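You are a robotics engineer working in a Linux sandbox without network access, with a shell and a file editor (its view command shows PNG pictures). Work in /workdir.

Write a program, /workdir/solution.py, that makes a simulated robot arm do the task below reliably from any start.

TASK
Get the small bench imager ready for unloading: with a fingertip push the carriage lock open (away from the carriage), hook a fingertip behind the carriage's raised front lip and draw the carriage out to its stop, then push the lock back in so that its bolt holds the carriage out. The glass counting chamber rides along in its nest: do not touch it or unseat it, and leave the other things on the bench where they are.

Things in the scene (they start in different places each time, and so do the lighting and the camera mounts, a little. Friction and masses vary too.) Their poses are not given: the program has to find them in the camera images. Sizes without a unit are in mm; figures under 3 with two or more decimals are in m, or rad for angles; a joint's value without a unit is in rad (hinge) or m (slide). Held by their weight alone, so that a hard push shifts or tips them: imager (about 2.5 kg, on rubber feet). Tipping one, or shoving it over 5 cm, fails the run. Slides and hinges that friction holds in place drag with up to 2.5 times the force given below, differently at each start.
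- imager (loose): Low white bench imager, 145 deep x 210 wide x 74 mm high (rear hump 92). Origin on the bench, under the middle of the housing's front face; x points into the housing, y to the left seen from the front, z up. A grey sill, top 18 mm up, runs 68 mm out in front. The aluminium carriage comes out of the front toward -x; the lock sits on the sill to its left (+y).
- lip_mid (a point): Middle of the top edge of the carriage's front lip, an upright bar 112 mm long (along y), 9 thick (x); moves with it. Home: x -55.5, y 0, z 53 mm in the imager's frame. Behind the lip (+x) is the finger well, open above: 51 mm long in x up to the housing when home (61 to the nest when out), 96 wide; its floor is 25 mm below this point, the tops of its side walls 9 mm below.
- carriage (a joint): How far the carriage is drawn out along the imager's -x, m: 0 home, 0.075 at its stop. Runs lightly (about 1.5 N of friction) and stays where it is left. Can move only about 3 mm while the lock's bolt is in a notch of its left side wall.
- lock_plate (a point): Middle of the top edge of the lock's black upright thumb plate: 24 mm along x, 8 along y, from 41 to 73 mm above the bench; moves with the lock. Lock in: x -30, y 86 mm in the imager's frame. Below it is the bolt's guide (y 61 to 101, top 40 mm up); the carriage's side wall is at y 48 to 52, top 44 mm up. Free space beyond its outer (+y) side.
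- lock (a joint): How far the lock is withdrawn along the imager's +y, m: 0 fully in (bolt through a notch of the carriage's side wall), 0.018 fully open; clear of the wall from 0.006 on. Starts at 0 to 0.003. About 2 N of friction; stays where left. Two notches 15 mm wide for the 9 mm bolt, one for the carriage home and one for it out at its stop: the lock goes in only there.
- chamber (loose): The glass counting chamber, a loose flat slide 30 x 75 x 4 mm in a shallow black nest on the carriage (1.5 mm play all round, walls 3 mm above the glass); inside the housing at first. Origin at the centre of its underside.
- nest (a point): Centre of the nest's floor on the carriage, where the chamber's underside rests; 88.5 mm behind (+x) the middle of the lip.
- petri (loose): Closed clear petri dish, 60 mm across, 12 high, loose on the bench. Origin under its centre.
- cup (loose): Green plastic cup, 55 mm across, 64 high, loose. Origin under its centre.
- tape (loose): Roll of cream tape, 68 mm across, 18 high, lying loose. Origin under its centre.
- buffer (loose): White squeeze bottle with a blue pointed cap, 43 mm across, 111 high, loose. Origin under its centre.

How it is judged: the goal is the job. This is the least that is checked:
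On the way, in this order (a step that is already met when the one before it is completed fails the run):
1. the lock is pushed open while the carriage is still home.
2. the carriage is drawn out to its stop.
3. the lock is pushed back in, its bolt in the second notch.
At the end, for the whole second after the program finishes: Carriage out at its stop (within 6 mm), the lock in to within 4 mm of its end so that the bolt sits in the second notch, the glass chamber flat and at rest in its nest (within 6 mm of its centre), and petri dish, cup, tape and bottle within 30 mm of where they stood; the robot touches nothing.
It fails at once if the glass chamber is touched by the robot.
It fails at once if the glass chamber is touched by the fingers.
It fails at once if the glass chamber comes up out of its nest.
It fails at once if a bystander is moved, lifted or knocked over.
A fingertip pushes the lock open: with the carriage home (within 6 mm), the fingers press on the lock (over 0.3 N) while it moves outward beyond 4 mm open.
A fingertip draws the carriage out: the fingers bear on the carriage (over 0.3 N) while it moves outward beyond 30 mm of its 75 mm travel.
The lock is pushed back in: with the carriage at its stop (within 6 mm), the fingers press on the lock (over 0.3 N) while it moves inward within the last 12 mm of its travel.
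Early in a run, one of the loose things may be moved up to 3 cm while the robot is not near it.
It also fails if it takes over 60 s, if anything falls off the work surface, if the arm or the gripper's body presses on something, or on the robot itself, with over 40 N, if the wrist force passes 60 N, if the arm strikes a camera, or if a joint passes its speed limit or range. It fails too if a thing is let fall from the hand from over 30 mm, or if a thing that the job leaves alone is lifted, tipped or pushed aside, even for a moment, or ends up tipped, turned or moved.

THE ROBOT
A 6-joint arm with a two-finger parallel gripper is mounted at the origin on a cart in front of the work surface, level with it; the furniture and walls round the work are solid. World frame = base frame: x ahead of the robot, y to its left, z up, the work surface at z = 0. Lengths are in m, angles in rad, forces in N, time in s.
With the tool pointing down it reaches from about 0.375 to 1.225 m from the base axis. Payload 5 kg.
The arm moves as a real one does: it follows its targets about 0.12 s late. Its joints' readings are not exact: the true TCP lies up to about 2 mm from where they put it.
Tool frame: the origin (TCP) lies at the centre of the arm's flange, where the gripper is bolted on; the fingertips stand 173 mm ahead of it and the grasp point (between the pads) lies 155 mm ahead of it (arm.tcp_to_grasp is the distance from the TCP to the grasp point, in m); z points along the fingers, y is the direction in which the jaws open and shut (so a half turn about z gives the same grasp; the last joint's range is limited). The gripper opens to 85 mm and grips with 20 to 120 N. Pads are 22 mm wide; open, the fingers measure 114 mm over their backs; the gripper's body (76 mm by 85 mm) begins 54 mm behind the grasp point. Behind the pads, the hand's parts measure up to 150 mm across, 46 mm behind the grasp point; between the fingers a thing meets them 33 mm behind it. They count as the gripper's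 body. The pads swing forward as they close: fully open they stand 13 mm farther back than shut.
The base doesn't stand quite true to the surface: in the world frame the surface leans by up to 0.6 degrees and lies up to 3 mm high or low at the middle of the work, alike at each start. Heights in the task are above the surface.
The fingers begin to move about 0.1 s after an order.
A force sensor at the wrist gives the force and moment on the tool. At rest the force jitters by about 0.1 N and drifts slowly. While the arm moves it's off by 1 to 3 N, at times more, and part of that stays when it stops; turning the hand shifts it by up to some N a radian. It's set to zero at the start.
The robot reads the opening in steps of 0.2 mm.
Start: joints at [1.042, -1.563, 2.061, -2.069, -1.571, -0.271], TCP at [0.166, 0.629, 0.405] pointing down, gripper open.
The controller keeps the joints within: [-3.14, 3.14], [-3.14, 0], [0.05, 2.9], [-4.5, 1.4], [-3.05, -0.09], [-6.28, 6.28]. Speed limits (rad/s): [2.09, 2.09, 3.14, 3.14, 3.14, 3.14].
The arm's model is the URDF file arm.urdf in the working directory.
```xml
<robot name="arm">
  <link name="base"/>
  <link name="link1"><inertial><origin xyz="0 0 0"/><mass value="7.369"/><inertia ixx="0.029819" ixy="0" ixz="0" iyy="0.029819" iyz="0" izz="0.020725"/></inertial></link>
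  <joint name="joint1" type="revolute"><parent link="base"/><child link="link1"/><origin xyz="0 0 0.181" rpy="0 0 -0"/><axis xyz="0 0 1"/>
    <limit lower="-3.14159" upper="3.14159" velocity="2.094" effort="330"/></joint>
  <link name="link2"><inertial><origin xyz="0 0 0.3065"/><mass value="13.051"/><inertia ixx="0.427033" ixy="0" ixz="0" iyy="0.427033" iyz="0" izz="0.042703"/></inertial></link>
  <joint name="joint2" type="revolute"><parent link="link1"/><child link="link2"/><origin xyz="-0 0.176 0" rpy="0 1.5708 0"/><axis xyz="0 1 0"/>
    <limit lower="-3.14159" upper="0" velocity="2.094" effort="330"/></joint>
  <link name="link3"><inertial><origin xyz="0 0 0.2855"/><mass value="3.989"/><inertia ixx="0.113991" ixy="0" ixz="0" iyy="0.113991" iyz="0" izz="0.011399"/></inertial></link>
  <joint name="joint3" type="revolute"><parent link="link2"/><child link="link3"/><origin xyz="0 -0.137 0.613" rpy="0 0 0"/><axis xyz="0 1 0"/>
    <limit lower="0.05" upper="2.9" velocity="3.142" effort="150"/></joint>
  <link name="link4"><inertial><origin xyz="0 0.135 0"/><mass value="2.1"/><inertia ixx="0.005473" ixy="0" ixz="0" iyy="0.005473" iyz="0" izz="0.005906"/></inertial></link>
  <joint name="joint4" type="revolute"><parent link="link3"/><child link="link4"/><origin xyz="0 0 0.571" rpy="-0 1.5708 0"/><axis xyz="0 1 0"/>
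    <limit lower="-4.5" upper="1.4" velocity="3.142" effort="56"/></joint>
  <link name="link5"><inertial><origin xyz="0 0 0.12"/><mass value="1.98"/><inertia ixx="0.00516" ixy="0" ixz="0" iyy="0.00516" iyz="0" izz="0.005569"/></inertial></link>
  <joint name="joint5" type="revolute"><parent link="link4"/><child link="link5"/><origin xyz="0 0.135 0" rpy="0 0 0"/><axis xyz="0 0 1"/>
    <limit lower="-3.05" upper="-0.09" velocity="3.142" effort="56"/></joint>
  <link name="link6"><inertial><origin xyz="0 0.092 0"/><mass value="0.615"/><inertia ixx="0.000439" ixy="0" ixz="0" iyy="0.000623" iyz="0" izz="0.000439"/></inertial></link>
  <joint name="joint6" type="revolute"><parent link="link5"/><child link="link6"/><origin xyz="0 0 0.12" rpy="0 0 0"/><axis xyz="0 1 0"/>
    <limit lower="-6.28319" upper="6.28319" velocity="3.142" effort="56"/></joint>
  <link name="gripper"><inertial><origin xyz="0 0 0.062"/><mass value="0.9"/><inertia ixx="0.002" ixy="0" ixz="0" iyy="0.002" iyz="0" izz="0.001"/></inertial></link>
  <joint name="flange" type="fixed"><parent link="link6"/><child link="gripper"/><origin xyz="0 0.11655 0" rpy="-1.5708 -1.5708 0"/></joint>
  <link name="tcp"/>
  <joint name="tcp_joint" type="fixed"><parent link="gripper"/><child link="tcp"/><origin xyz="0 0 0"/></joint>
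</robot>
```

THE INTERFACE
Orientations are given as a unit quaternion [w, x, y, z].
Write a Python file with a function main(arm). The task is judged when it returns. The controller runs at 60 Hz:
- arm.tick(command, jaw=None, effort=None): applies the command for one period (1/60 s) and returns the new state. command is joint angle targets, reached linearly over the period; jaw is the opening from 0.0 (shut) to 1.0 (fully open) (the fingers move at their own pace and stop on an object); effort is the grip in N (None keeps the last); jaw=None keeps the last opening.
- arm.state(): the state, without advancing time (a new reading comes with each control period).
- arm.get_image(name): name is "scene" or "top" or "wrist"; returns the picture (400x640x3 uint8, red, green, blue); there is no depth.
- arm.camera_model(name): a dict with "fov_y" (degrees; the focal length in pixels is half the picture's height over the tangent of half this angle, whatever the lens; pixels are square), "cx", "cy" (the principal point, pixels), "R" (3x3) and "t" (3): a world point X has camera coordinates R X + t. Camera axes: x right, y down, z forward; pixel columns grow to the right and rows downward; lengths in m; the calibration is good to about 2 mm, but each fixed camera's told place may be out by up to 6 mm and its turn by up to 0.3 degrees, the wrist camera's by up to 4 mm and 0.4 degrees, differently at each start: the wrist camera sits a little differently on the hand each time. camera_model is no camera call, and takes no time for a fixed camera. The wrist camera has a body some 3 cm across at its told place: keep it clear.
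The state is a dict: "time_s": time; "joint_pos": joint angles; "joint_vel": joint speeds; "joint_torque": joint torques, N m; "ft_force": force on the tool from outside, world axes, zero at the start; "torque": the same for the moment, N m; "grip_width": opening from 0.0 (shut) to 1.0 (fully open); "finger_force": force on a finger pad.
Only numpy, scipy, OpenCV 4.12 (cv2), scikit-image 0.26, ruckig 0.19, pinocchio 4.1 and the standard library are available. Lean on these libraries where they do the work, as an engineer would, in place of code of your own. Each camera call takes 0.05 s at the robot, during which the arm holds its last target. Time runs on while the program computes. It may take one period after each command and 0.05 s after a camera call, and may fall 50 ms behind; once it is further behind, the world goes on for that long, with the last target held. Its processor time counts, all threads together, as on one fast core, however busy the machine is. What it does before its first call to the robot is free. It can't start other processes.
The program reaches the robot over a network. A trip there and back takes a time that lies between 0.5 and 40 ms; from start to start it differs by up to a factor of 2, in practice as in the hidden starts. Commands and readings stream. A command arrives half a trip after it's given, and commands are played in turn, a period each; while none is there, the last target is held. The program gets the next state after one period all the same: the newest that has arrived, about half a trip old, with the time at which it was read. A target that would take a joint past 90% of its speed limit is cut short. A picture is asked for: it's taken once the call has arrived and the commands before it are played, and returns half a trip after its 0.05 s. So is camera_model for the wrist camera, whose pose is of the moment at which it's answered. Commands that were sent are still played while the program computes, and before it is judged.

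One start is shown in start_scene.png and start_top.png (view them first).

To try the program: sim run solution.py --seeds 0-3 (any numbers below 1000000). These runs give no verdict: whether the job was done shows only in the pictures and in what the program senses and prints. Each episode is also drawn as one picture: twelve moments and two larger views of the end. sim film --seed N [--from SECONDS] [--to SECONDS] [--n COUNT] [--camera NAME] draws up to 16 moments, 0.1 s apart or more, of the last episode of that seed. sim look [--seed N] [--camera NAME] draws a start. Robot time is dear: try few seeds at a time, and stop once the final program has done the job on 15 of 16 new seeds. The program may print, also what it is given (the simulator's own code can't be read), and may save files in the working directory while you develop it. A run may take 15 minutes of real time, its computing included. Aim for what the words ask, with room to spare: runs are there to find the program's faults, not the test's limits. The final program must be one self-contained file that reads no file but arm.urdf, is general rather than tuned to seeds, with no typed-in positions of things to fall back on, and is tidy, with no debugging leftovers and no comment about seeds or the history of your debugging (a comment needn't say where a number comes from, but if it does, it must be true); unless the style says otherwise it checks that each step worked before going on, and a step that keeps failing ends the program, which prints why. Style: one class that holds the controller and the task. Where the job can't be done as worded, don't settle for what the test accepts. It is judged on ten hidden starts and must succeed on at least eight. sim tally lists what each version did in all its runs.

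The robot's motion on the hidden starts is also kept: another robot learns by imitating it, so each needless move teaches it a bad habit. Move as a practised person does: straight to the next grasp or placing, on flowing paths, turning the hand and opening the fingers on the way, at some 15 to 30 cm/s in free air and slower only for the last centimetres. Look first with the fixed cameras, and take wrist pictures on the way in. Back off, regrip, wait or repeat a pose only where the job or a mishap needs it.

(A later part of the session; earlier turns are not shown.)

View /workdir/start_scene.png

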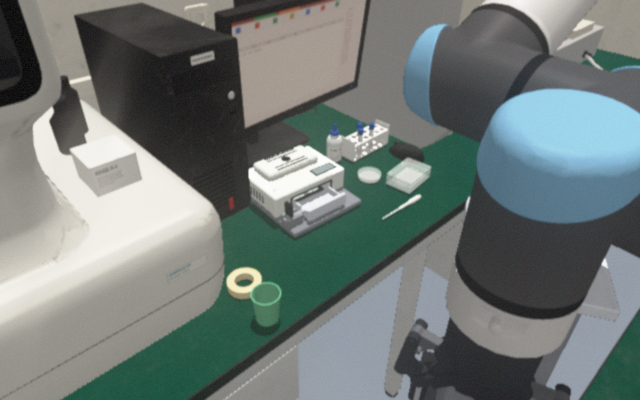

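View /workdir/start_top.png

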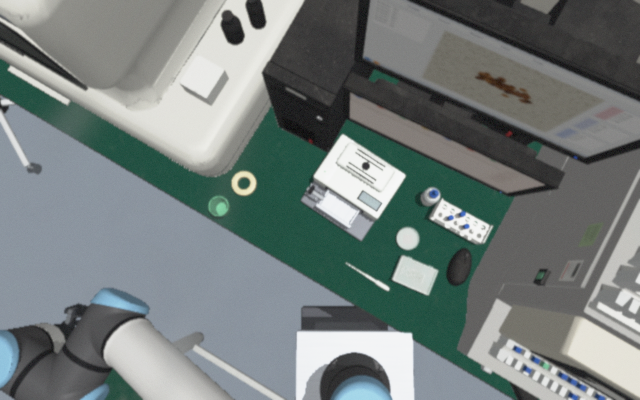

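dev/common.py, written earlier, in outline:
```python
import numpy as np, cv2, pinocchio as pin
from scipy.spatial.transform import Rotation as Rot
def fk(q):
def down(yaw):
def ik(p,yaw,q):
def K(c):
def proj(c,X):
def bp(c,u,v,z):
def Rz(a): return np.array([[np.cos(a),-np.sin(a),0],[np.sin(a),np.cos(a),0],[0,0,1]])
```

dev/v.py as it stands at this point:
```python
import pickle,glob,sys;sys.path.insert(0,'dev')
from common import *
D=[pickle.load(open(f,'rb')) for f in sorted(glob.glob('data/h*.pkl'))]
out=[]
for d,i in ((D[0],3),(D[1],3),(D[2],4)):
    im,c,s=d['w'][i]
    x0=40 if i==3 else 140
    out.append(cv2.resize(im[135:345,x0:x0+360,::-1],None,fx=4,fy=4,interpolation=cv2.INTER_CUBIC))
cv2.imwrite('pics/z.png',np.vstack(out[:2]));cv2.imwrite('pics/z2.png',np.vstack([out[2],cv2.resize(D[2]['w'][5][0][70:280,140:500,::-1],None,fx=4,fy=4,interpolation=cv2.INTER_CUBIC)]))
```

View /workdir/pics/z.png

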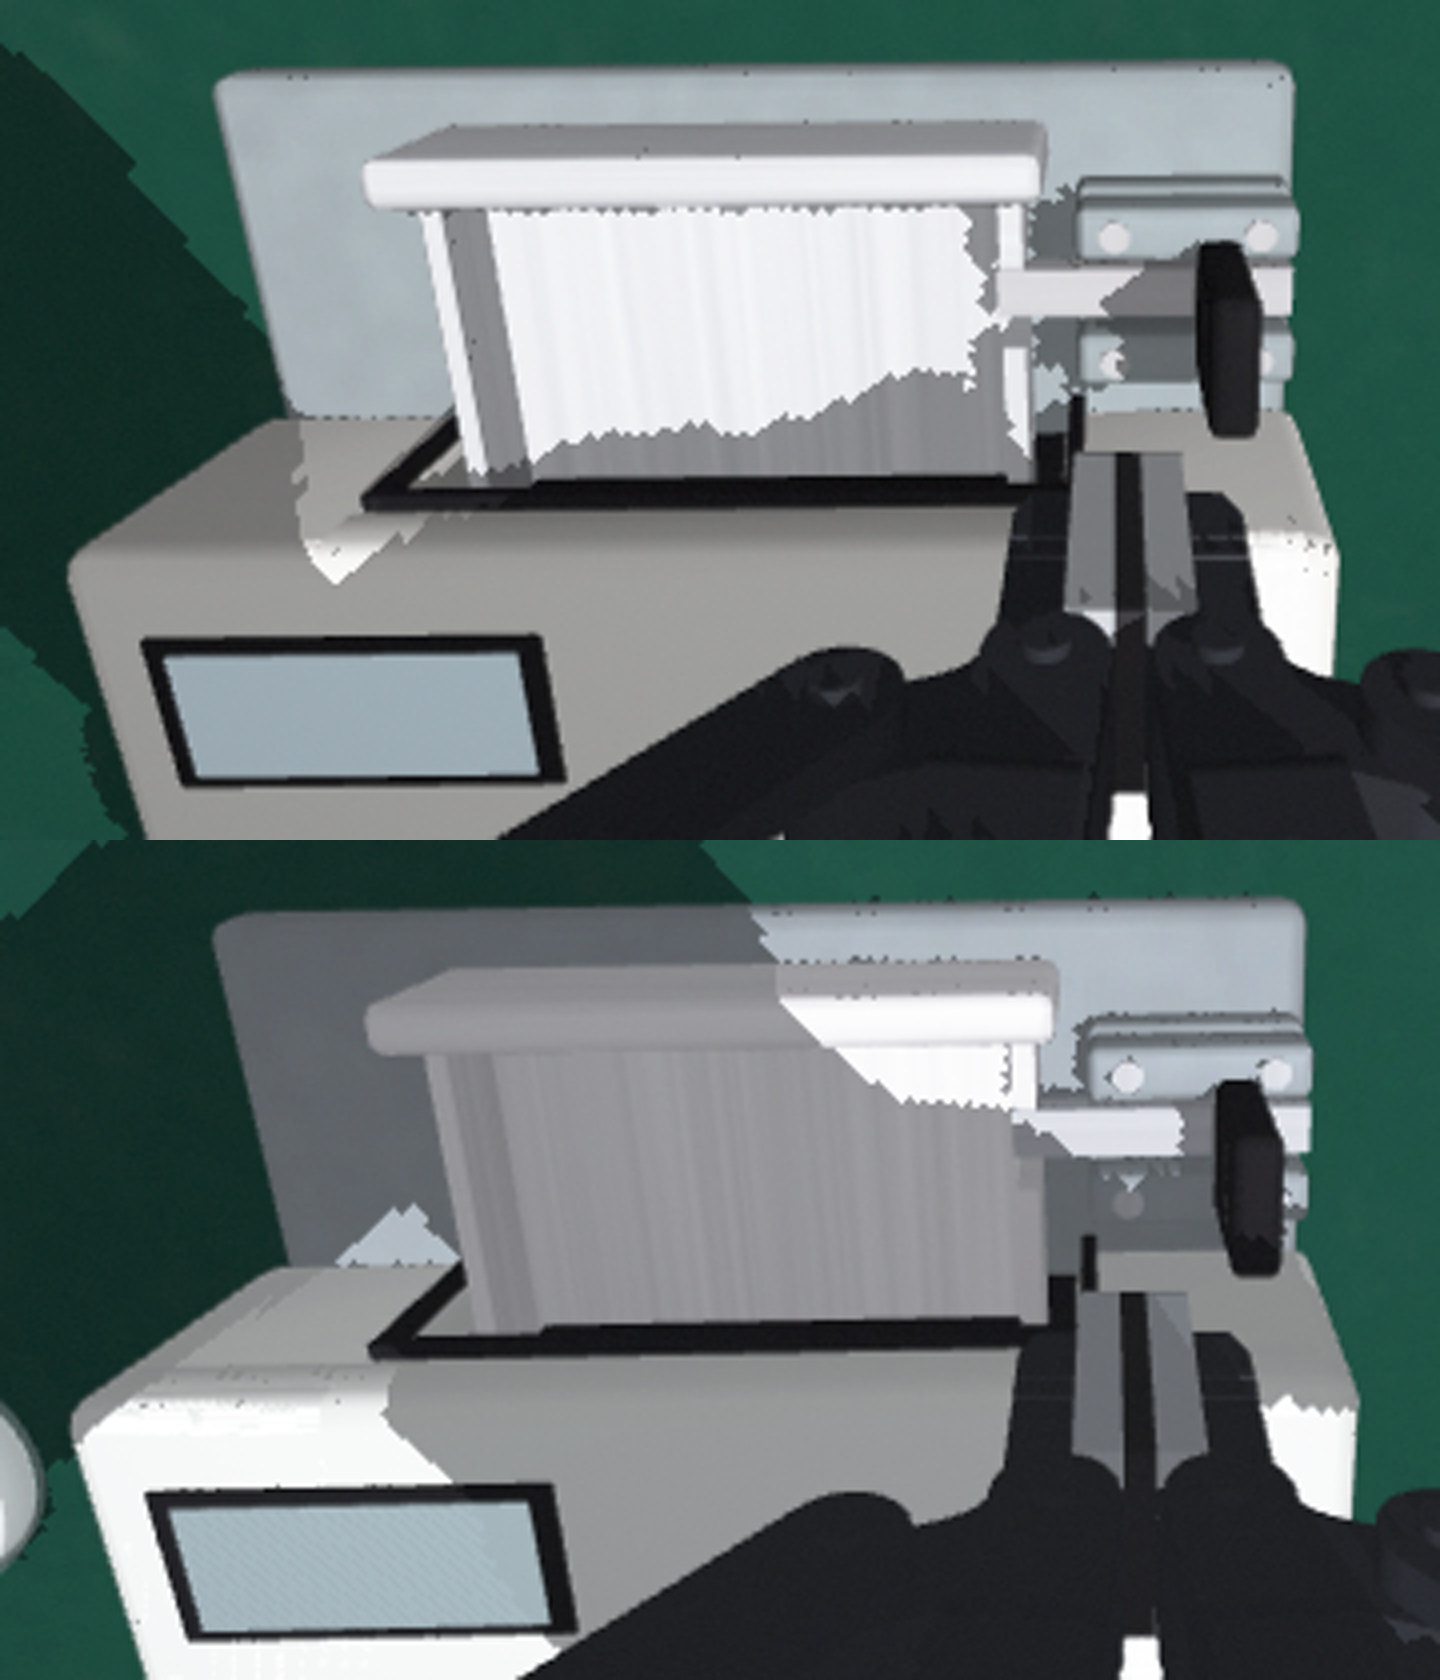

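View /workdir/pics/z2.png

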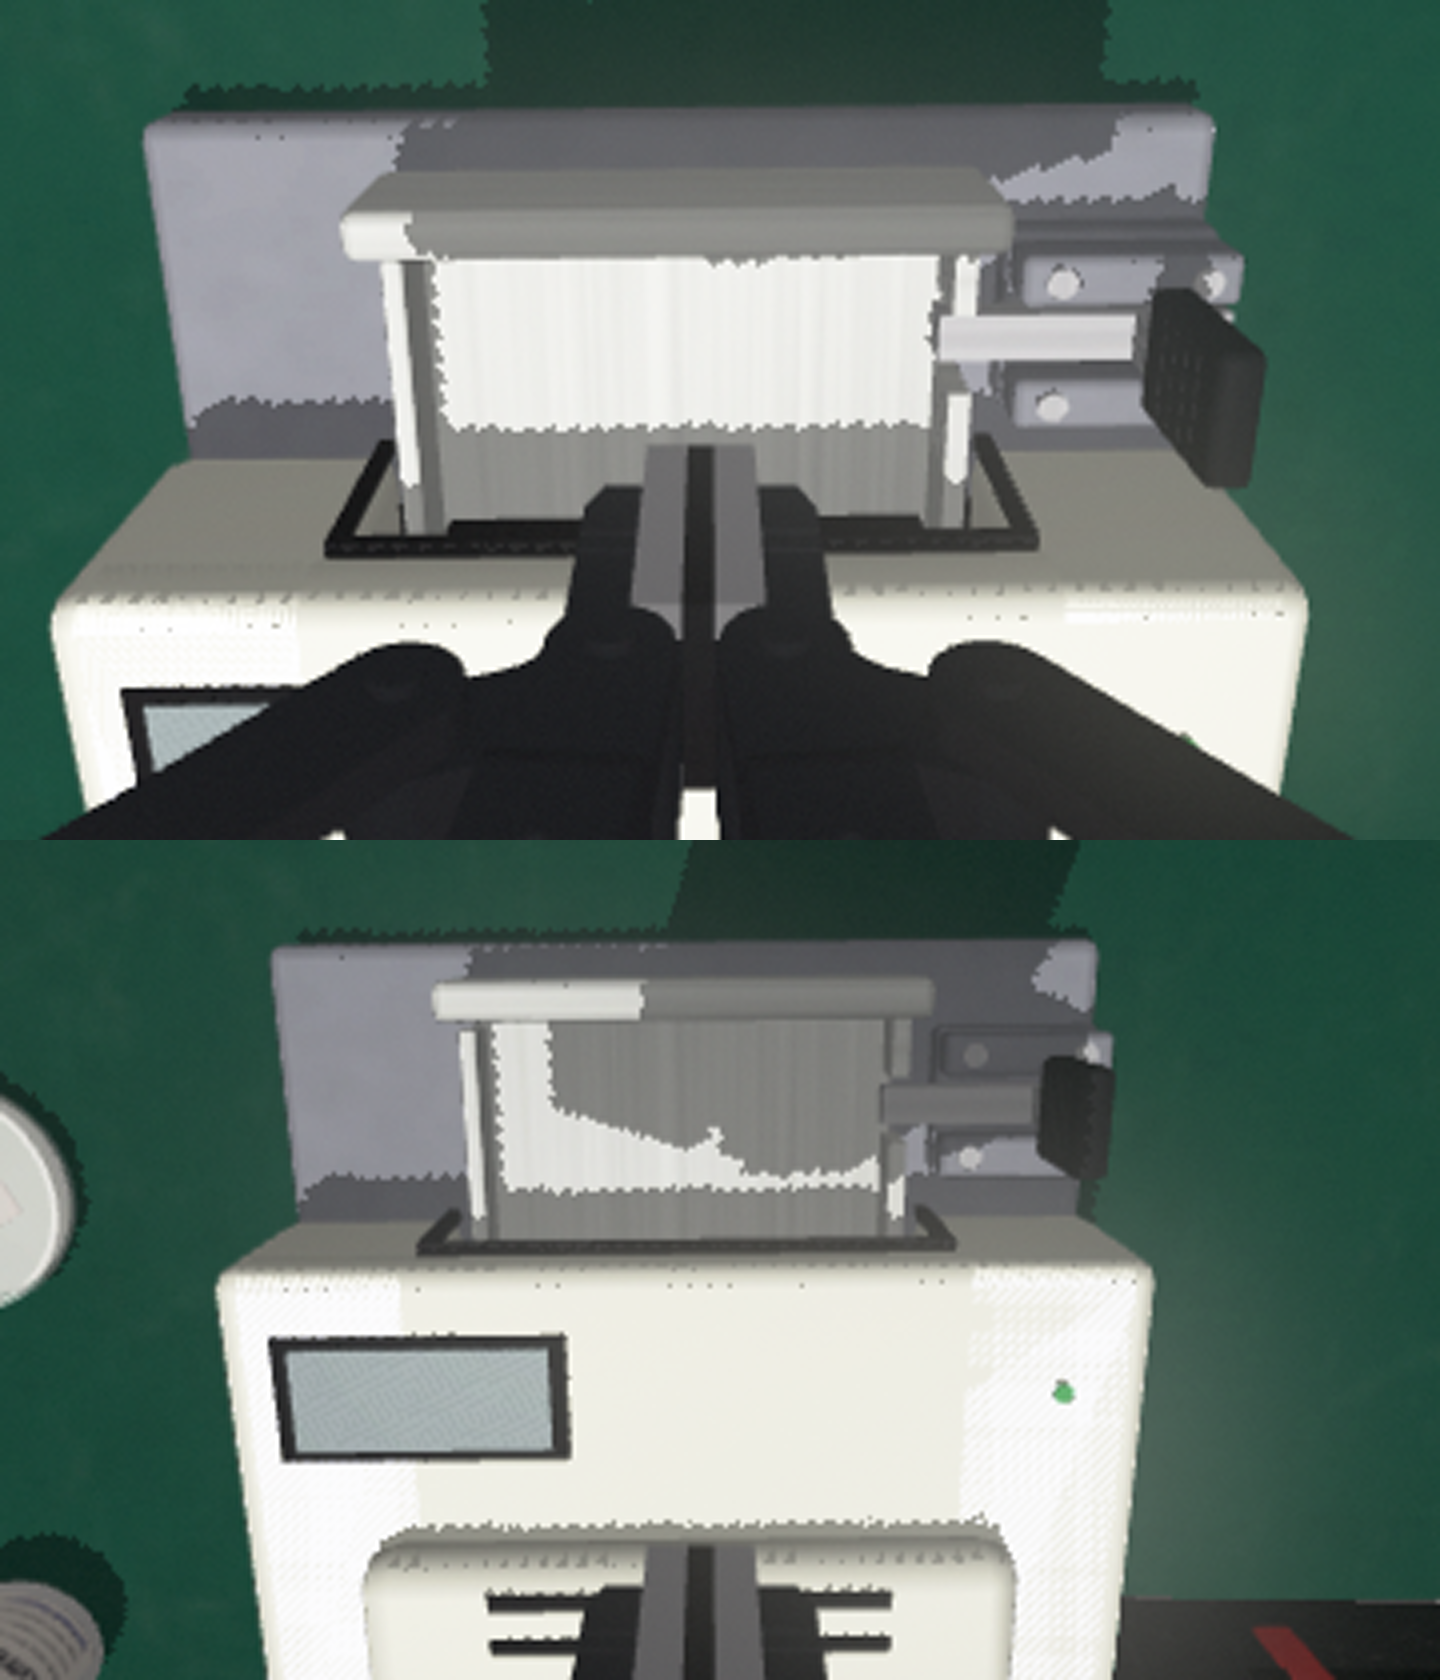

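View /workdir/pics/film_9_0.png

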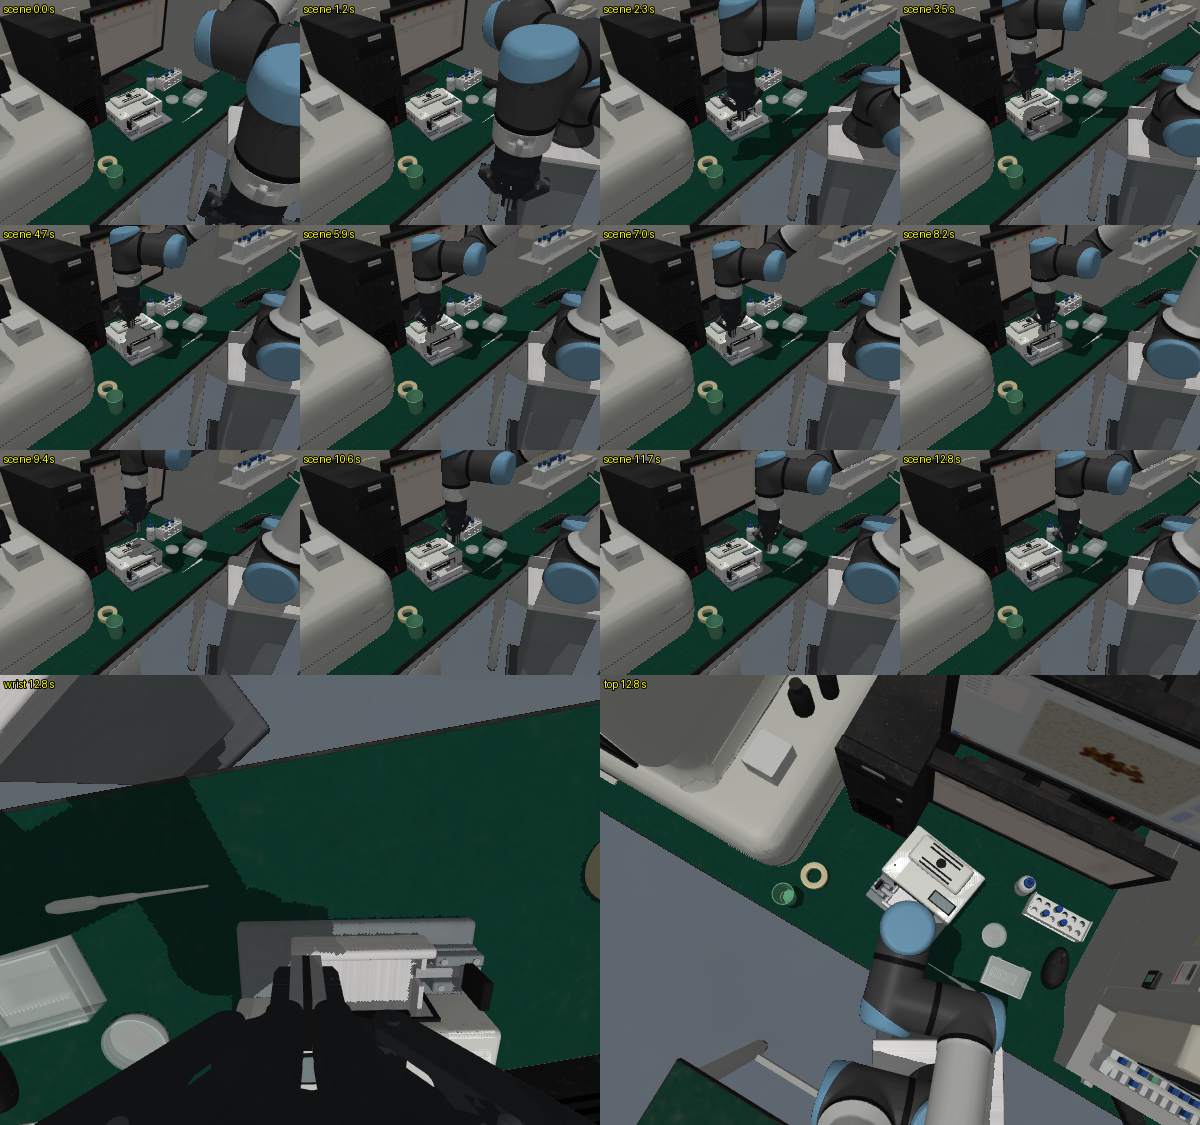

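```bash
cd /workdir; cat > dev/v.py <<'E'
import pickle,glob,sys;sys.path.insert(0,'dev')
from common import *
np.set_printoptions(precision=1,suppress=True)
D=[pickle.load(open(f,'rb')) for f in sorted(glob.glob('data/h*.pkl'))]
for w in D[0]['w']:
    R,p=fk(w[2]['joint_pos']);c=w[1];print((R.T@(-c['R'].T@c['t']-p)*1e4),w[2]['ft_force'],w[2]['grip_width'])
def loc(d,i,x0,y0,u,v,z):
    X=bp(d['w'][i][1],x0+u/4-.375,y0+v/4-.375,z/1000);p=d['p'];return Rz(p[2]).T@(X-np.r_[p[:2],0])*1000
d=D[2]
for n,u,v,z in [('sillL',145,135,17),('sillR',1213,130,17),('sillF',700,107,4),('sillL2',190,455,17),('lipL',341,225,52),('lipR',1013,225,52),('lipback',600,258,53),('housL',52,615,72),('housR',1307,600,72),('bezL',325,555,58),('bezR',1040,548,58),('front bottom',300,460,18),('plate',1150,290,41),('plate',1250,485,73)]:
    print(n,loc(d,4,140,135,u,v,z))
for n,u,v,z in [('sillL',272,955,17),('sillR',1097,950,17),('sillF',700,942,17),('lipL',432,1000,52),('lipR',934,1000,52),('lipback',700,1020,53),('housL',217,1285,72),('housR',1155,1280,72),('bezL',417,1254,58),('bezR',956,1249,58),('front bottom',350,1221,18),('d',270,1337,75),('d',567,1336,75),('d',570,1457,75),('d',283,1460,75)]:
    print(n,loc(d,5,140,70,u,v-840,z))
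E
python3 dev/v.py
```

```text
[  793.    -11.7 -1422.1] [ 0.  -0.  -0.1] 0.9994379391100702
[  793.    -11.7 -1422.1] [0.4 0.1 0.3] 0.0
[  793.    -11.8 -1422. ] [ 0.4  0.5 -0.1] 0.0
[  792.9   -11.8 -1422.1] [ 0.1 -0.2 -0.1] 0.0
[  793.    -11.8 -1422.1] [0.  0.4 0.1] 0.0
[  792.9   -11.8 -1422.1] [-0.2  0.3  0.4] 0.0
[  792.9   -11.8 -1422. ] [0.  0.4 0.3] 0.0
sillL [ -56.  -110.2   17. ]
sillR [-57.1  95.1  17. ]
sillF [-58.9  -3.6   4. ]
sillL2 [  12.4 -110.4   17. ]
lipL [-48.5 -63.3  52. ]
lipR [-48.6  49.3  52. ]
lipback [-43.1 -20.   53. ]
housL [  13.8 -111.9   72. ]
housR [10.7 98.3 72. ]
bezL [ 10.9 -69.9  58. ]
bezR [ 9.4 57.1 58. ]
front bottom [ 13.1 -87.1  18. ]
plate [-33.1  77.6  41. ]
plate [-11.4  85.4  73. ]
sillL [ -56.6 -110.5   17. ]
sillR [-57.9  94.3  17. ]
sillF [-59.7  -4.2  17. ]
lipL [-47.3 -63.9  52. ]
lipR [-47.4  48.5  52. ]
lipback [-43.1  -3.9  53. ]
housL [  13.4 -111.9   72. ]
housR [12.1 97.8 72. ]
bezL [  9.6 -70.   58. ]
bezR [ 8.3 55.8 58. ]
front bottom [ 10.4 -96.8  18. ]
d [  24.6 -100.3   75. ]
d [ 24.3 -33.6  75. ]
d [ 53.7 -34.   75. ]
d [  54.5 -100.5   75. ]
```

```bash
cd /workdir; cat > solution.py <<'E'
"""Unlock the bench imager's carriage, draw it out and lock it out, using the shut fingertips.

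The top camera finds the imager, one wrist picture from above the lock fixes its pose, and every
push ends on the force felt at the mechanism's stop. The hand points down throughout, with the
jaws along the imager's y and the wrist camera on the side away from the housing.
"""
import cv2
import numpy as np
import pinocchio as pin
from ruckig import InputParameter, Ruckig, Trajectory
from scipy.ndimage import map_coordinates
from scipy.optimize import least_squares

DT = 1 / 60
MM = 1e-3
X, Y, Z = np.eye(3)

# The shut fingertips: distance from the flange, half sizes along the imager's x and y.
TIP = 0.173
TIP_HALF_X, TIP_HALF_Y = 0.011, 0.0145
# The part of a wrist picture that the shut hand covers, in pixels.
HAND_OUTLINE = np.array([(280, 234), (362, 234), (372, 284), (410, 284), (590, 400), (50, 400),
                         (230, 284), (270, 284)], np.int32)

# The mechanism, in the imager's frame.
PLATE_X, PLATE_INNER, PLATE_OUTER, LOCK_TRAVEL = -0.030, 0.082, 0.090, 0.018
LIP_BACK, CARRIAGE_TRAVEL = -0.051, 0.075

# Fingertip heights above the bench, and the gap left when lowering the fingers beside a part.
Z_HOVER, Z_OVER_PLATE, Z_OVER_LIP, Z_PLATE, Z_WELL = 0.120, 0.088, 0.070, 0.056, 0.040
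GAP = 0.010

# Speeds (m/s), their rates of change, and the time (s) by which successive strokes overlap.
V_FREE, V_NEAR, V_DRAW, V_PUSH, V_CREEP = 0.30, 0.18, 0.10, 0.04, 0.010
ACCEL, JERK = 0.9, 7.0
OVERLAP = 0.20

STOP_WINDOW = 0.007  # how far a stop may lie from where the wrist picture puts it
STOP_FORCE = 8.0
BUMP_FORCE = 14.0
ATTEMPTS = 3

# Edges seen from the wrist, in mm in the imager's frame: (from, to, direction of the darker side).
OUTLINE_EDGES = [
    ((-68, -96, 8), (-68, -64, 8), -X),  # sill, either side of the carriage's track
    ((-68, 64, 8), (-68, 96, 8), -X),
    ((-62, -102.5, 17), (-10, -102.5, 17), -Y),
    ((-64, 102.5, 17), (-52, 102.5, 17), Y),
    ((6, -105, 71), (60, -105, 71), -Y),  # housing
    ((6, 105, 71), (30, 105, 71), Y),
]
TRIM_EDGES = [
    ((15, -90, 75), (15, -30, 75), X),  # display frame
    ((45, -90, 75), (45, -30, 75), -X),
    ((18, -93, 75), (42, -93, 75), Y),
    ((18, -27, 75), (42, -27, 75), -Y),
    ((0, -58, 58), (0, 58, 58), -X),  # frame of the carriage's slot
]


class Failure(Exception):
    """A step did not do what it should."""


class ImagerTask:
    """Arm controller, perception and the three steps of the job."""

    def __init__(self, arm):
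        self.arm = arm
        self.model = pin.buildModelFromUrdf("arm.urdf")
        self.data = self.model.createData()
        self.flange = self.model.getFrameId("tcp")
        self.templates = {yaw: self.plan_view(yaw) for yaw in np.radians(np.arange(-180, 180, 5))}
        self.outline = self.edge_points(OUTLINE_EDGES)
        self.trim = self.edge_points(TRIM_EDGES)

        self.state = arm.state()
        self.q = np.array(self.state["joint_pos"])
        rotation, tip = self.hand(self.q)
        self.target = np.r_[tip, np.arctan2(rotation[1, 0], rotation[0, 0])]  # fingertip x, y, z, yaw
        camera = arm.camera_model("wrist")
        self.wrist_camera = dict(camera, R=camera["R"] @ rotation, t=camera["R"] @ tip + camera["t"])
        self.force_zero = np.zeros(3)
        self.imager = None  # x, y, z, yaw
        self.y_bias = 0.0  # where the lock's open stop was felt, less where it was seen

    # ---------------------------------------------------------------- kinematics

    @staticmethod
    def turn(yaw):
        return pin.rpy.rpyToMatrix(0.0, 0.0, float(yaw))

    def hand(self, q):
        """Orientation of the hand and position of the fingertips."""
        pin.framesForwardKinematics(self.model, self.data, np.asarray(q))
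        frame = self.data.oMf[self.flange]
        return frame.rotation.copy(), frame.translation + TIP * frame.rotation[:, 2]

    def joints_for(self, pose):
        """Joint angles near the last ones that point the hand down with its tips at the pose."""
        wanted = self.turn(pose[3]) @ np.diag([1.0, -1.0, -1.0])
        q = self.q.copy()
        for _ in range(3):
            rotation, tip = self.hand(q)
            error = np.r_[pose[:3] + TIP * Z - (tip - TIP * rotation[:, 2]), pin.log3(wanted @ rotation.T)]
            jacobian = pin.computeFrameJacobian(self.model, self.data, q, self.flange, pin.LOCAL_WORLD_ALIGNED)
            q += np.linalg.solve(jacobian, error)
        return q

    def pose_at(self, point):
        """Working pose of the hand with its tips at a point of the imager's frame."""
        yaw = self.target[3] + (self.imager[3] - self.target[3]) % (2 * np.pi) - np.pi
        return np.r_[self.imager[:3] + self.turn(self.imager[3]) @ point, yaw]

    def tip_in_imager(self):
        return self.turn(self.imager[3]).T @ (self.hand(self.state["joint_pos"])[1] - self.imager[:3])

    def force_in_imager(self):
        return self.turn(self.imager[3]).T @ (self.state["ft_force"] - self.force_zero)

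    # -------------------------------------------------------------------- motion

    @staticmethod
    def stroke(length, speed, end_speed=0.0):
        """Distance covered after each period of a jerk-limited stroke from rest."""
        limits = InputParameter(1)
        limits.current_position, limits.target_position = [0.0], [length]
        limits.target_velocity = [end_speed]
        limits.max_velocity, limits.max_acceleration, limits.max_jerk = [speed], [ACCEL], [JERK]
        profile = Trajectory(1)
        Ruckig(1).calculate(limits, profile)
        times = DT * np.arange(1, np.ceil(profile.duration / DT) + 1)
        return np.array([profile.at_time(t)[0][0] for t in times])

    def plan(self, legs, creep=0.0):
        """Poses for each period along legs of (point, speed), overlapped to round the corners.

        With creep, the last leg carries on for that distance past its point at V_CREEP.
        """
        corner, begin, strokes = self.target, 0, []
        for index, (point, speed) in enumerate(legs):
            step = self.pose_at(point) - corner
            length = max(np.linalg.norm(step[:3]), 0.1 * abs(step[3]), 0.1 * MM)
            if creep and index == len(legs) - 1:
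                covered = self.stroke(length, speed, V_CREEP)
                covered = np.r_[covered, np.arange(covered[-1] + V_CREEP * DT, length + creep, V_CREEP * DT)]
            else:
                covered = self.stroke(length, speed)
            strokes.append((begin, np.outer(covered / length, step)))
            begin += max(len(covered) - round(OVERLAP / DT), len(covered) // 2)
            corner = corner + step
        poses = np.tile(self.target, (max(first + len(shift) for first, shift in strokes), 1))
        for first, shift in strokes:
            poses[first:first + len(shift)] += shift
            poses[first + len(shift):] += shift[-1]
        return poses

    def send(self, pose):
        self.target = pose
        self.q = self.joints_for(pose)
        self.state = self.arm.tick(self.q, jaw=0.0)

    def move(self, legs):
        for pose in self.plan(legs):
            self.send(pose)

    def push_to_stop(self, approach, direction, stop, speed):
        """Follow the approach, push along direction until the stop is felt; return how far past `stop` it lay."""
        poses = self.plan(approach + [(stop - STOP_WINDOW * direction, speed)], creep=2 * STOP_WINDOW + 2 * MM)
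        for pose in poses:
            self.send(pose)
            force = self.force_in_imager()
            past = (self.tip_in_imager() - stop) @ direction
            if -force @ direction > STOP_FORCE and past > -STOP_WINDOW:
                self.send(self.pose_at(self.tip_in_imager()))
                return past
            if np.linalg.norm(force) > BUMP_FORCE:
                self.send(self.pose_at(self.tip_in_imager()))
                raise Failure(f"the fingers were blocked at {np.round(self.tip_in_imager() / MM)} mm")
        raise Failure("no stop was felt")

    # ---------------------------------------------------------------- perception

    @staticmethod
    def project(camera, points):
        focal = 200 / np.tan(np.radians(camera["fov_y"]) / 2)
        seen = points @ camera["R"].T + camera["t"]
        return focal * seen[..., :2] / seen[..., 2:] + (camera["cx"], camera["cy"])

    def plan_view(self, yaw, cell=6.0, size=53):
        """Brightness of the imager from above, centred on its origin + 40 mm; rows x, columns y."""
        fine = (np.arange(3 * size) - (3 * size - 1) / 2) * cell / 3
        grid = np.stack(np.meshgrid(fine, fine, indexing="ij"), -1) @ self.turn(yaw)[:2, :2]
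        x, y = grid[..., 0] + 40, grid[..., 1]
        view = np.full(x.shape, 0.15, np.float32)
        for x0, x1, y0, y1, shade in [(-68, 0, -100, 100, 0.6), (-60, 0, -54, 54, 0.85), (0, 145, -105, 105, 1.0),
                                      (15, 45, -93, -27, 0.55), (-42, -18, 80, 92, 0.2)]:
            view[(x > x0) & (x < x1) & (y > y0) & (y < y1)] = shade
        return cv2.resize(view, (size, size), interpolation=cv2.INTER_AREA)

    def find_imager(self):
        """Rough pose, by matching plan views against the top picture flattened onto the housing's top."""
        image, camera = self.arm.get_image("top"), self.arm.camera_model("top")
        xs, ys = np.arange(0.1, 1.1, 0.006), np.arange(-0.7, 0.7, 0.006)
        plane = np.stack(np.meshgrid(xs, ys, [0.074], indexing="ij"), -1)[:, :, 0]
        pixels = self.project(camera, plane).astype(np.float32)
        flat = cv2.remap(cv2.blur(image[..., 0], (2, 2)).astype(np.float32), pixels, None, cv2.INTER_LINEAR,
                         borderMode=cv2.BORDER_REPLICATE)
        matches = []
        for yaw, template in self.templates.items():
            _, score, _, (column, row) = cv2.minMaxLoc(cv2.matchTemplate(flat, template, cv2.TM_CCOEFF_NORMED))
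            matches.append((score, yaw, xs[row + len(template) // 2], ys[column + len(template) // 2]))
        score, yaw, x, y = max(matches)
        self.top_score = score
        if score < 0.6:
            raise Failure(f"the top camera does not show the imager (match {score:.2f})")
        self.imager = np.r_[np.array([x, y, 0.0]) - 0.040 * self.turn(yaw) @ X, yaw]

    @staticmethod
    def edge_points(edges):
        """Points 3 mm apart along edges: rows of (point, direction along, direction of the darker side)."""
        rows = []
        for start, end, dark in edges:
            along = np.subtract(end, start)
            length = np.linalg.norm(along)
            rows += [(p * MM, along / length, dark) for p in np.linspace(start, end, int(length / 3) + 1)]
        return np.array(rows)

    def to_pixels(self, camera, pose, points):
        return self.project(camera, points @ self.turn(pose[3]).T + pose[:3])

    def edge_pixels(self, camera, pose, edges):
        """Pixels of edge points, and unit normals toward their darker side."""
        pixels, ahead, aside = (self.to_pixels(camera, pose, edges[:, 0] + MM * d) for d in (0, edges[:, 1], edges[:, 2]))
        normals = (ahead - pixels)[:, ::-1] * (1, -1)
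        normals *= np.sign(np.sum(normals * (aside - pixels), 1, keepdims=True))
        return pixels, normals / np.linalg.norm(normals, axis=1, keepdims=True)

    def wrist_view(self):
        """A wrist picture as its camera, a map of bench green and a map of darkness (NaN on the hand)."""
        before = self.state["joint_pos"]
        image = self.arm.get_image("wrist").astype(np.float32)
        self.state = self.arm.state()
        rotation, tip = self.hand((before + self.state["joint_pos"]) / 2)
        world_to_camera = self.wrist_camera["R"] @ rotation.T
        camera = dict(self.wrist_camera, R=world_to_camera, t=self.wrist_camera["t"] - world_to_camera @ tip)
        red, green = image[..., 0], image[..., 1]
        bench = np.clip((green - red) / (green + red + 10) / 0.25, 0, 1)
        dark = -np.log(green + 20)
        for channel in (bench, dark):
            cv2.fillPoly(channel, [HAND_OUTLINE], np.nan)
        return camera, bench, dark

    def find_edges(self, camera, channel, pose, edges, reach):
        """Steepest rise of the channel within reach pixels of each edge point: which were found, where, normals."""
        pixels, normals = self.edge_pixels(camera, pose, edges)
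        offsets = np.arange(-reach - 1, reach + 1.01, 0.25)
        probes = pixels[:, None] + offsets[:, None] * normals[:, None]
        profiles = map_coordinates(channel, [probes[..., 1], probes[..., 0]], order=1, cval=np.nan)
        rise = profiles[:, 8:] - profiles[:, :-8]
        found = rise.max(1) > 0.35
        rise = rise[found]
        best = offsets[4:-4][rise.argmax(1)]
        weights = np.clip(rise - rise.max(1, keepdims=True) / 2, 0, None) * (abs(offsets[4:-4] - best[:, None]) < 2)
        shifts = weights @ offsets[4:-4] / weights.sum(1)
        return found, pixels[found] + shifts[:, None] * normals[found], normals[found]

    def search_outline(self, camera, bench):
        """The pose near the present one whose outline best parts the imager from the bench."""
        steps = np.arange(-0.048, 0.049, 0.004)
        shifts = np.stack(np.meshgrid(steps, steps, [0.0]), -1).reshape(-1, 3)
        bench = np.nan_to_num(bench, nan=0.5)
        candidates = []
        for yaw in self.imager[3] + np.radians(np.arange(-12, 13, 3)):
            pose = np.r_[self.imager[:3], yaw]
            normals = self.edge_pixels(camera, pose, self.outline)[1]
            pixels = self.project(camera, self.outline[:, 0] @ self.turn(yaw).T + (pose[:3] + shifts)[:, None])
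            outer, inner = (cv2.remap(bench, (pixels + side * normals).astype(np.float32), None, cv2.INTER_NEAREST)
                            for side in (4, -4))
            scores = (outer - inner).mean(1)
            candidates.append((scores.max(), *(pose + np.r_[shifts[scores.argmax()], 0])))
        return np.array(max(candidates)[1:])

    def fit_imager(self, camera, bench, dark):
        """Refine the imager's pose on the edges in a wrist picture."""
        pose = self.search_outline(camera, bench)
        for reach, groups in ((8, 1), (4, 2), (2, 2)):
            matches = []
            for channel, edges in ((bench, self.outline), (dark, self.trim))[:groups]:
                found, pixels, normals = self.find_edges(camera, channel, pose, edges, reach)
                matches.append((edges[found, 0], pixels, normals))
            points, pixels, normals = map(np.concatenate, zip(*matches))

            def misfit(p):
                return np.r_[np.sum((self.to_pixels(camera, p, points) - pixels) * normals, 1), p[2] / 0.005]

            pose = least_squares(misfit, pose, loss="soft_l1", f_scale=0.5, x_scale=[1, 1, 1, 10], max_nfev=12).x
        share = np.sum(abs(misfit(pose)[:-1]) < 1) / (len(self.outline) + len(self.trim))
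        self.share = share
        if share < 0.5:
            raise Failure(f"the wrist picture does not fit the imager ({share:.0%} of its edges)")
        self.imager = pose

    # ---------------------------------------------------------------------- task

    def look(self):
        """Let the arm catch up with its target, then zero the force and locate the imager from the wrist."""
        forces = []
        for _ in range(7):
            self.send(self.target)
            forces.append(self.state["ft_force"])
        self.force_zero = np.mean(forces[-4:], axis=0)
        view = self.wrist_view()
        self.fit_imager(*view)
        return view

    def open_lock(self):
        y = PLATE_INNER - TIP_HALF_Y
        self.y_bias = self.push_to_stop([(np.array([PLATE_X, y - GAP, Z_PLATE]), V_NEAR)], Y,
                                        np.array([PLATE_X, y + LOCK_TRAVEL, Z_PLATE]), V_PUSH)
        print("open", self.y_bias)

    def draw_carriage(self):
        x = LIP_BACK + TIP_HALF_X
        past = self.push_to_stop([(np.array([x + GAP, 0, Z_PLATE]), V_NEAR), (np.array([x + GAP, 0, Z_WELL]), V_NEAR)], -X,
                                 np.array([x - CARRIAGE_TRAVEL, 0, Z_WELL]), V_DRAW)
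        print("draw", past)

    def close_lock(self):
        y = PLATE_OUTER + TIP_HALF_Y + self.y_bias
        tip = self.tip_in_imager()
        past = self.push_to_stop([(np.array([tip[0] + 0.006, tip[1], Z_OVER_LIP]), V_NEAR),
                                  (np.array([PLATE_X - 0.02, y + LOCK_TRAVEL + GAP, Z_OVER_PLATE]), V_FREE),
                                  (np.array([PLATE_X, y + LOCK_TRAVEL + GAP, Z_PLATE]), V_NEAR)], -Y,
                                 np.array([PLATE_X, y, Z_PLATE]), V_PUSH)
        print("close", past)

    def run(self):
        self.find_imager()
        self.move([(np.array([PLATE_X, PLATE_INNER - TIP_HALF_Y - GAP, Z_HOVER]), V_FREE)])
        self.look()
        self.open_lock()
        self.draw_carriage()
        self.close_lock()
        tip = self.tip_in_imager()
        self.move([(tip + 0.005 * Y, V_NEAR), (np.array([tip[0], tip[1] + 0.005, Z_HOVER]), V_NEAR)])


def main(arm):
    try:
        ImagerTask(arm).run()
    except Failure as failure:
        print("Stopped:", failure)
E
cat > dev/off.py <<'E'
import pickle,glob,sys,time;sys.path.insert(0,'dev');sys.path.insert(0,'.')
from common import *
import solution as S
np.set_printoptions(precision=2,suppress=True,linewidth=170)
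class Fake:
    def __init__(s,top,w): s.top=top;s.w=w
    def state(s): return s.w[2]
    def camera_model(s,n): return s.top[1] if n=='top' else s.w[1]
    def get_image(s,n): return s.top[0] if n=='top' else s.w[0]
if __name__=='__main__':
  D=[pickle.load(open(f,'rb')) for f in sorted(glob.glob('data/h*.pkl'))]
  for d in D:
    for i in (1,2,3,4):
        T=S.ImagerTask(Fake(d['top'],d['w'][i]))
        t=time.process_time();T.find_imager();t1=time.process_time()
        if i==1: print('top',T.imager*[1e3,1e3,1e3,57.3],T.top_score,t1-t)
        v=T.wrist_view()
        try:T.fit_imager(*v)
        except S.Failure as e: print(e)
        t2=time.process_time()
        res=[]
        for ch,E in ((v[1],S.OUTLINE_EDGES),(v[2],S.TRIM_EDGES)):
            for e in E:
                P=T.edge_points([e]);f,px,n=T.find_edges(v[0],ch,T.imager,P,3)
                res.append(np.median(np.sum((px-T.to_pixels(v[0],T.imager,P[f,0]))*n,1)) if f.any() else np.nan)
        print(i,T.imager*[1e3,1e3,1e3,57.3],'%.2f %.3f'%(T.share,t2-t1),np.array(res))
E
python3 dev/off.py
```

```text
top [517.23  36.94   0.   -35.  ] 0.9319663643836975 0.034631590000000045
1 [517.16  37.14   1.84 -36.7 ] 0.95 0.041 [-0.18  0.65 -0.13 -0.15  0.36   nan -0.29  0.22  0.27 -0.25 -0.56]
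2 [516.64  37.05   1.63 -36.65] 0.83 0.033 [-0.04  0.66 -0.19 -0.39  0.45   nan -0.3   0.4   0.24 -0.35 -0.98]
3 [516.47  36.87   1.71 -36.75] 0.69 0.033 [-0.12  1.14 -0.25 -0.36  0.66   nan -0.63  0.29  0.56 -0.91 -0.99]
the wrist picture does not fit the imager (47% of its edges)
4 [517.23  36.94   0.   -35.  ] 0.47 0.032 [ 2.88 -1.3  -0.03  1.11  2.49 -0.45 -2.71   nan -2.36   nan  0.03]
top [495.36  63.71   0.   -40.  ] 0.9420231580734253 0.03085670500000015
1 [496.96  59.29   5.33 -38.32] 0.94 0.034 [-0.02  0.37  0.15  0.05  0.29   nan -0.2   0.37  0.56 -0.56 -0.47]
2 [496.48  59.17   4.31 -38.3 ] 0.83 0.034 [ 0.16  0.24  0.09 -0.32  0.39   nan -0.1   0.36  0.61 -1.03 -0.83]
3 [496.41  59.4    4.61 -38.36] 0.73 0.034 [ 0.07  0.56 -0.18 -0.56  0.58 -0.   -0.38  0.34  0.98 -1.82 -0.83]
the wrist picture does not fit the imager (47% of its edges)
4 [495.36  63.71   0.   -40.  ] 0.47 0.032 [  nan -1.02  2.66   nan  0.46 -0.85   nan   nan   nan   nan  1.63]
top [489.75  36.9    0.   -25.  ] 0.9191846251487732 0.032117066999999944
1 [496.48  28.17   4.22 -25.9 ] 0.93 0.034 [-0.04  0.72  0.02 -0.08  0.31   nan -0.37  0.41  0.39 -0.41 -0.59]
2 [495.77  28.11   3.69 -25.82] 0.76 0.032 [-0.02  0.58 -0.05 -0.23  0.44   nan -0.21  0.46  0.42 -0.61 -1.11]
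3 [495.74  28.01   3.78 -25.98] 0.61 0.033 [-0.15  1.18 -0.21 -0.26  0.55   nan -0.56  0.31  0.93 -1.44 -0.95]
the wrist picture does not fit the imager (40% of its edges)
4 [489.75  36.9    0.   -25.  ] 0.40 0.032 [  nan   nan -0.36   nan  2.11   nan   nan   nan   nan   nan  2.52]
```

```bash
cd /workdir; cat > dev/bundle.py <<'E'
import sys;sys.path.insert(0,'dev')
from off import *
from scipy.optimize import least_squares
D=[pickle.load(open(f,'rb')) for f in sorted(glob.glob('data/h*.pkl'))]
EE=[(0,((-68,-96,8),(-68,96,8),-S.X))]+[(0,e) for e in S.OUTLINE_EDGES[2:]]+[(1,e) for e in S.TRIM_EDGES]
EE+=[(1,((0,-63,25),(0,-63,54),S.Y)),(1,((-40,82,41),(-20,82,41),S.Y)),(1,((-40,90,73),(-20,90,73),-S.Y)),(1,((-18,83.5,73),(-18,88.5,73),-S.X)),(1,((-42,83.5,41),(-42,88.5,41),S.X))]
obs=[];P0=[]
for k,d in enumerate(D):
    T=S.ImagerTask(Fake(d['top'],d['w'][1]));T.find_imager();T.fit_imager(*T.wrist_view());P0.append(T.imager)
    for i in range(1,7):
        T.arm.w=d['w'][i];T.state=d['w'][i][2];v=T.wrist_view()
        for j,(ch,e) in enumerate(EE):
            if j in (11,12) and i==1: continue
            P=T.edge_points([e]);f,px,n=T.find_edges(v[0],v[1+ch],T.imager,P,2.5)
            if f.any(): obs.append((k,v[0],j,P[f],px,n))
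nE=len(EE)
def res(x,useK=1):
    pose=x[:12].reshape(3,4)*[1e-3,1e-3,1e-3,1e-2]+P0;rot=x[12:21].reshape(3,3)*1e-3;off=x[21:21+2*nE].reshape(nE,2)*1e-3;k1=x[-4]*.01*useK;lock=x[-3:]*1e-3
    out=[]
    for k,c,j,P,px,n in obs:
        X=P[:,0]+off[j,0]*P[:,2]+off[j,1]*np.cross(P[:,1],P[:,2])*np.sign(np.cross(P[0,1],P[0,2]).sum())+(j>=11)*lock[k]*S.Y
        Xc=((X@Rz(pose[k,3]).T+pose[k,:3])@c['R'].T+c['t'])@Rot.from_rotvec(rot[k]).as_matrix().T
        u=Xc[:,:2]/Xc[:,2:];u=u*(1+k1*(u**2).sum(1,keepdims=True))*K(c)[0,0]+K(c)[:2,2]
        out.append(np.sum((u-px)*n,1))
    return out
def f(x,useK): return np.r_[np.concatenate(res(x,useK)),x[12:21]/5,x[21:21+2*nE]/2,x[-4]/10,(x[-3:]-1.5)/2,(x[21+2*3]-0)*5,x[21+2*4]*5,x[21+2*3+1]*3]
for useK in (0,1):
    r=least_squares(f,np.zeros(21+2*nE+4),loss='soft_l1',f_scale=.3,args=(useK,));x=r.x
    print('cost',r.cost,'med',np.median(abs(np.concatenate(res(x,useK)))),'k1',x[-4]*.01,'lock',x[-3:]);print(x[:12].reshape(3,4));print(x[12:21].reshape(3,3)*.0573)
    for j,(ch,e) in enumerate(EE): print(e[0],e[2],'toward dark, other+',x[21+2*j:23+2*j])
E
python3 dev/bundle.py
```

```text
cost 53.39470390676453 med 0.10056461553943936 k1 -5.751469064237012e-21 lock [0.89 1.36 1.36]
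[[-1.98  0.24  0.89 -0.12]
 [-0.89  2.18 -0.85 -0.8 ]
 [-2.15  1.07 -0.21 -0.61]]
[[-0.11  0.15 -0.32]
 [-0.19 -0.26 -0.62]
 [-0.19 -0.07 -0.57]]
(-68, -96, 8) [-1. -0. -0.] toward dark, other+ [ 0.04 -0.37]
(-62, -102.5, 17) [-0. -1. -0.] toward dark, other+ [ 0.41 -1.66]
(-64, 102.5, 17) [0. 1. 0.] toward dark, other+ [-0.01 -3.52]
(6, -105, 71) [-0. -1. -0.] toward dark, other+ [-0.88  0.74]
(6, 105, 71) [0. 1. 0.] toward dark, other+ [-0.24 -2.21]
(15, -90, 75) [1. 0. 0.] toward dark, other+ [ 0.31 -1.58]
(45, -90, 75) [-1. -0. -0.] toward dark, other+ [ 0.25 -1.  ]
(18, -93, 75) [0. 1. 0.] toward dark, other+ [ 0.34 -0.72]
(18, -27, 75) [-0. -1. -0.] toward dark, other+ [ 0.12 -1.46]
(0, -58, 58) [-1. -0. -0.] toward dark, other+ [-0.53  0.26]
(0, -63, 25) [0. 1. 0.] toward dark, other+ [ 0.67 -1.87]
(-40, 82, 41) [0. 1. 0.] toward dark, other+ [-0.49  0.71]
(-40, 90, 73) [-0. -1. -0.] toward dark, other+ [ 0.37 -3.1 ]
(-18, 83.5, 73) [-1. -0. -0.] toward dark, other+ [ 0.34 -0.13]
(-42, 83.5, 41) [1. 0. 0.] toward dark, other+ [0.65 0.11]
cost 49.83285135676488 med 0.09815855396770537 k1 0.007038133674706341 lock [0.91 1.38 1.36]
[[-1.89  0.06 -0.12 -0.09]
 [-0.78  2.02 -1.88 -0.77]
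 [-2.05  0.86 -1.24 -0.59]]
[[-0.11  0.18 -0.31]
 [-0.19 -0.23 -0.61]
 [-0.19 -0.02 -0.56]]
(-68, -96, 8) [-1. -0. -0.] toward dark, other+ [0.12 0.34]
(-62, -102.5, 17) [-0. -1. -0.] toward dark, other+ [ 0.75 -1.67]
(-64, 102.5, 17) [0. 1. 0.] toward dark, other+ [-0.04 -3.05]
(6, -105, 71) [-0. -1. -0.] toward dark, other+ [-0.17  0.09]
(6, 105, 71) [0. 1. 0.] toward dark, other+ [-0.07 -2.19]
(15, -90, 75) [1. 0. 0.] toward dark, other+ [ 0.28 -1.06]
(45, -90, 75) [-1. -0. -0.] toward dark, other+ [ 0.09 -0.82]
(18, -93, 75) [0. 1. 0.] toward dark, other+ [-0.25 -1.19]
(18, -27, 75) [-0. -1. -0.] toward dark, other+ [ 0.28 -1.  ]
(0, -58, 58) [-1. -0. -0.] toward dark, other+ [-0.39  1.13]
(0, -63, 25) [0. 1. 0.] toward dark, other+ [ 0.53 -1.88]
(-40, 82, 41) [0. 1. 0.] toward dark, other+ [-0.51  1.18]
(-40, 90, 73) [-0. -1. -0.] toward dark, other+ [ 0.32 -2.79]
(-18, 83.5, 73) [-1. -0. -0.] toward dark, other+ [0.32 0.11]
(-42, 83.5, 41) [1. 0. 0.] toward dark, other+ [0.66 0.54]
```

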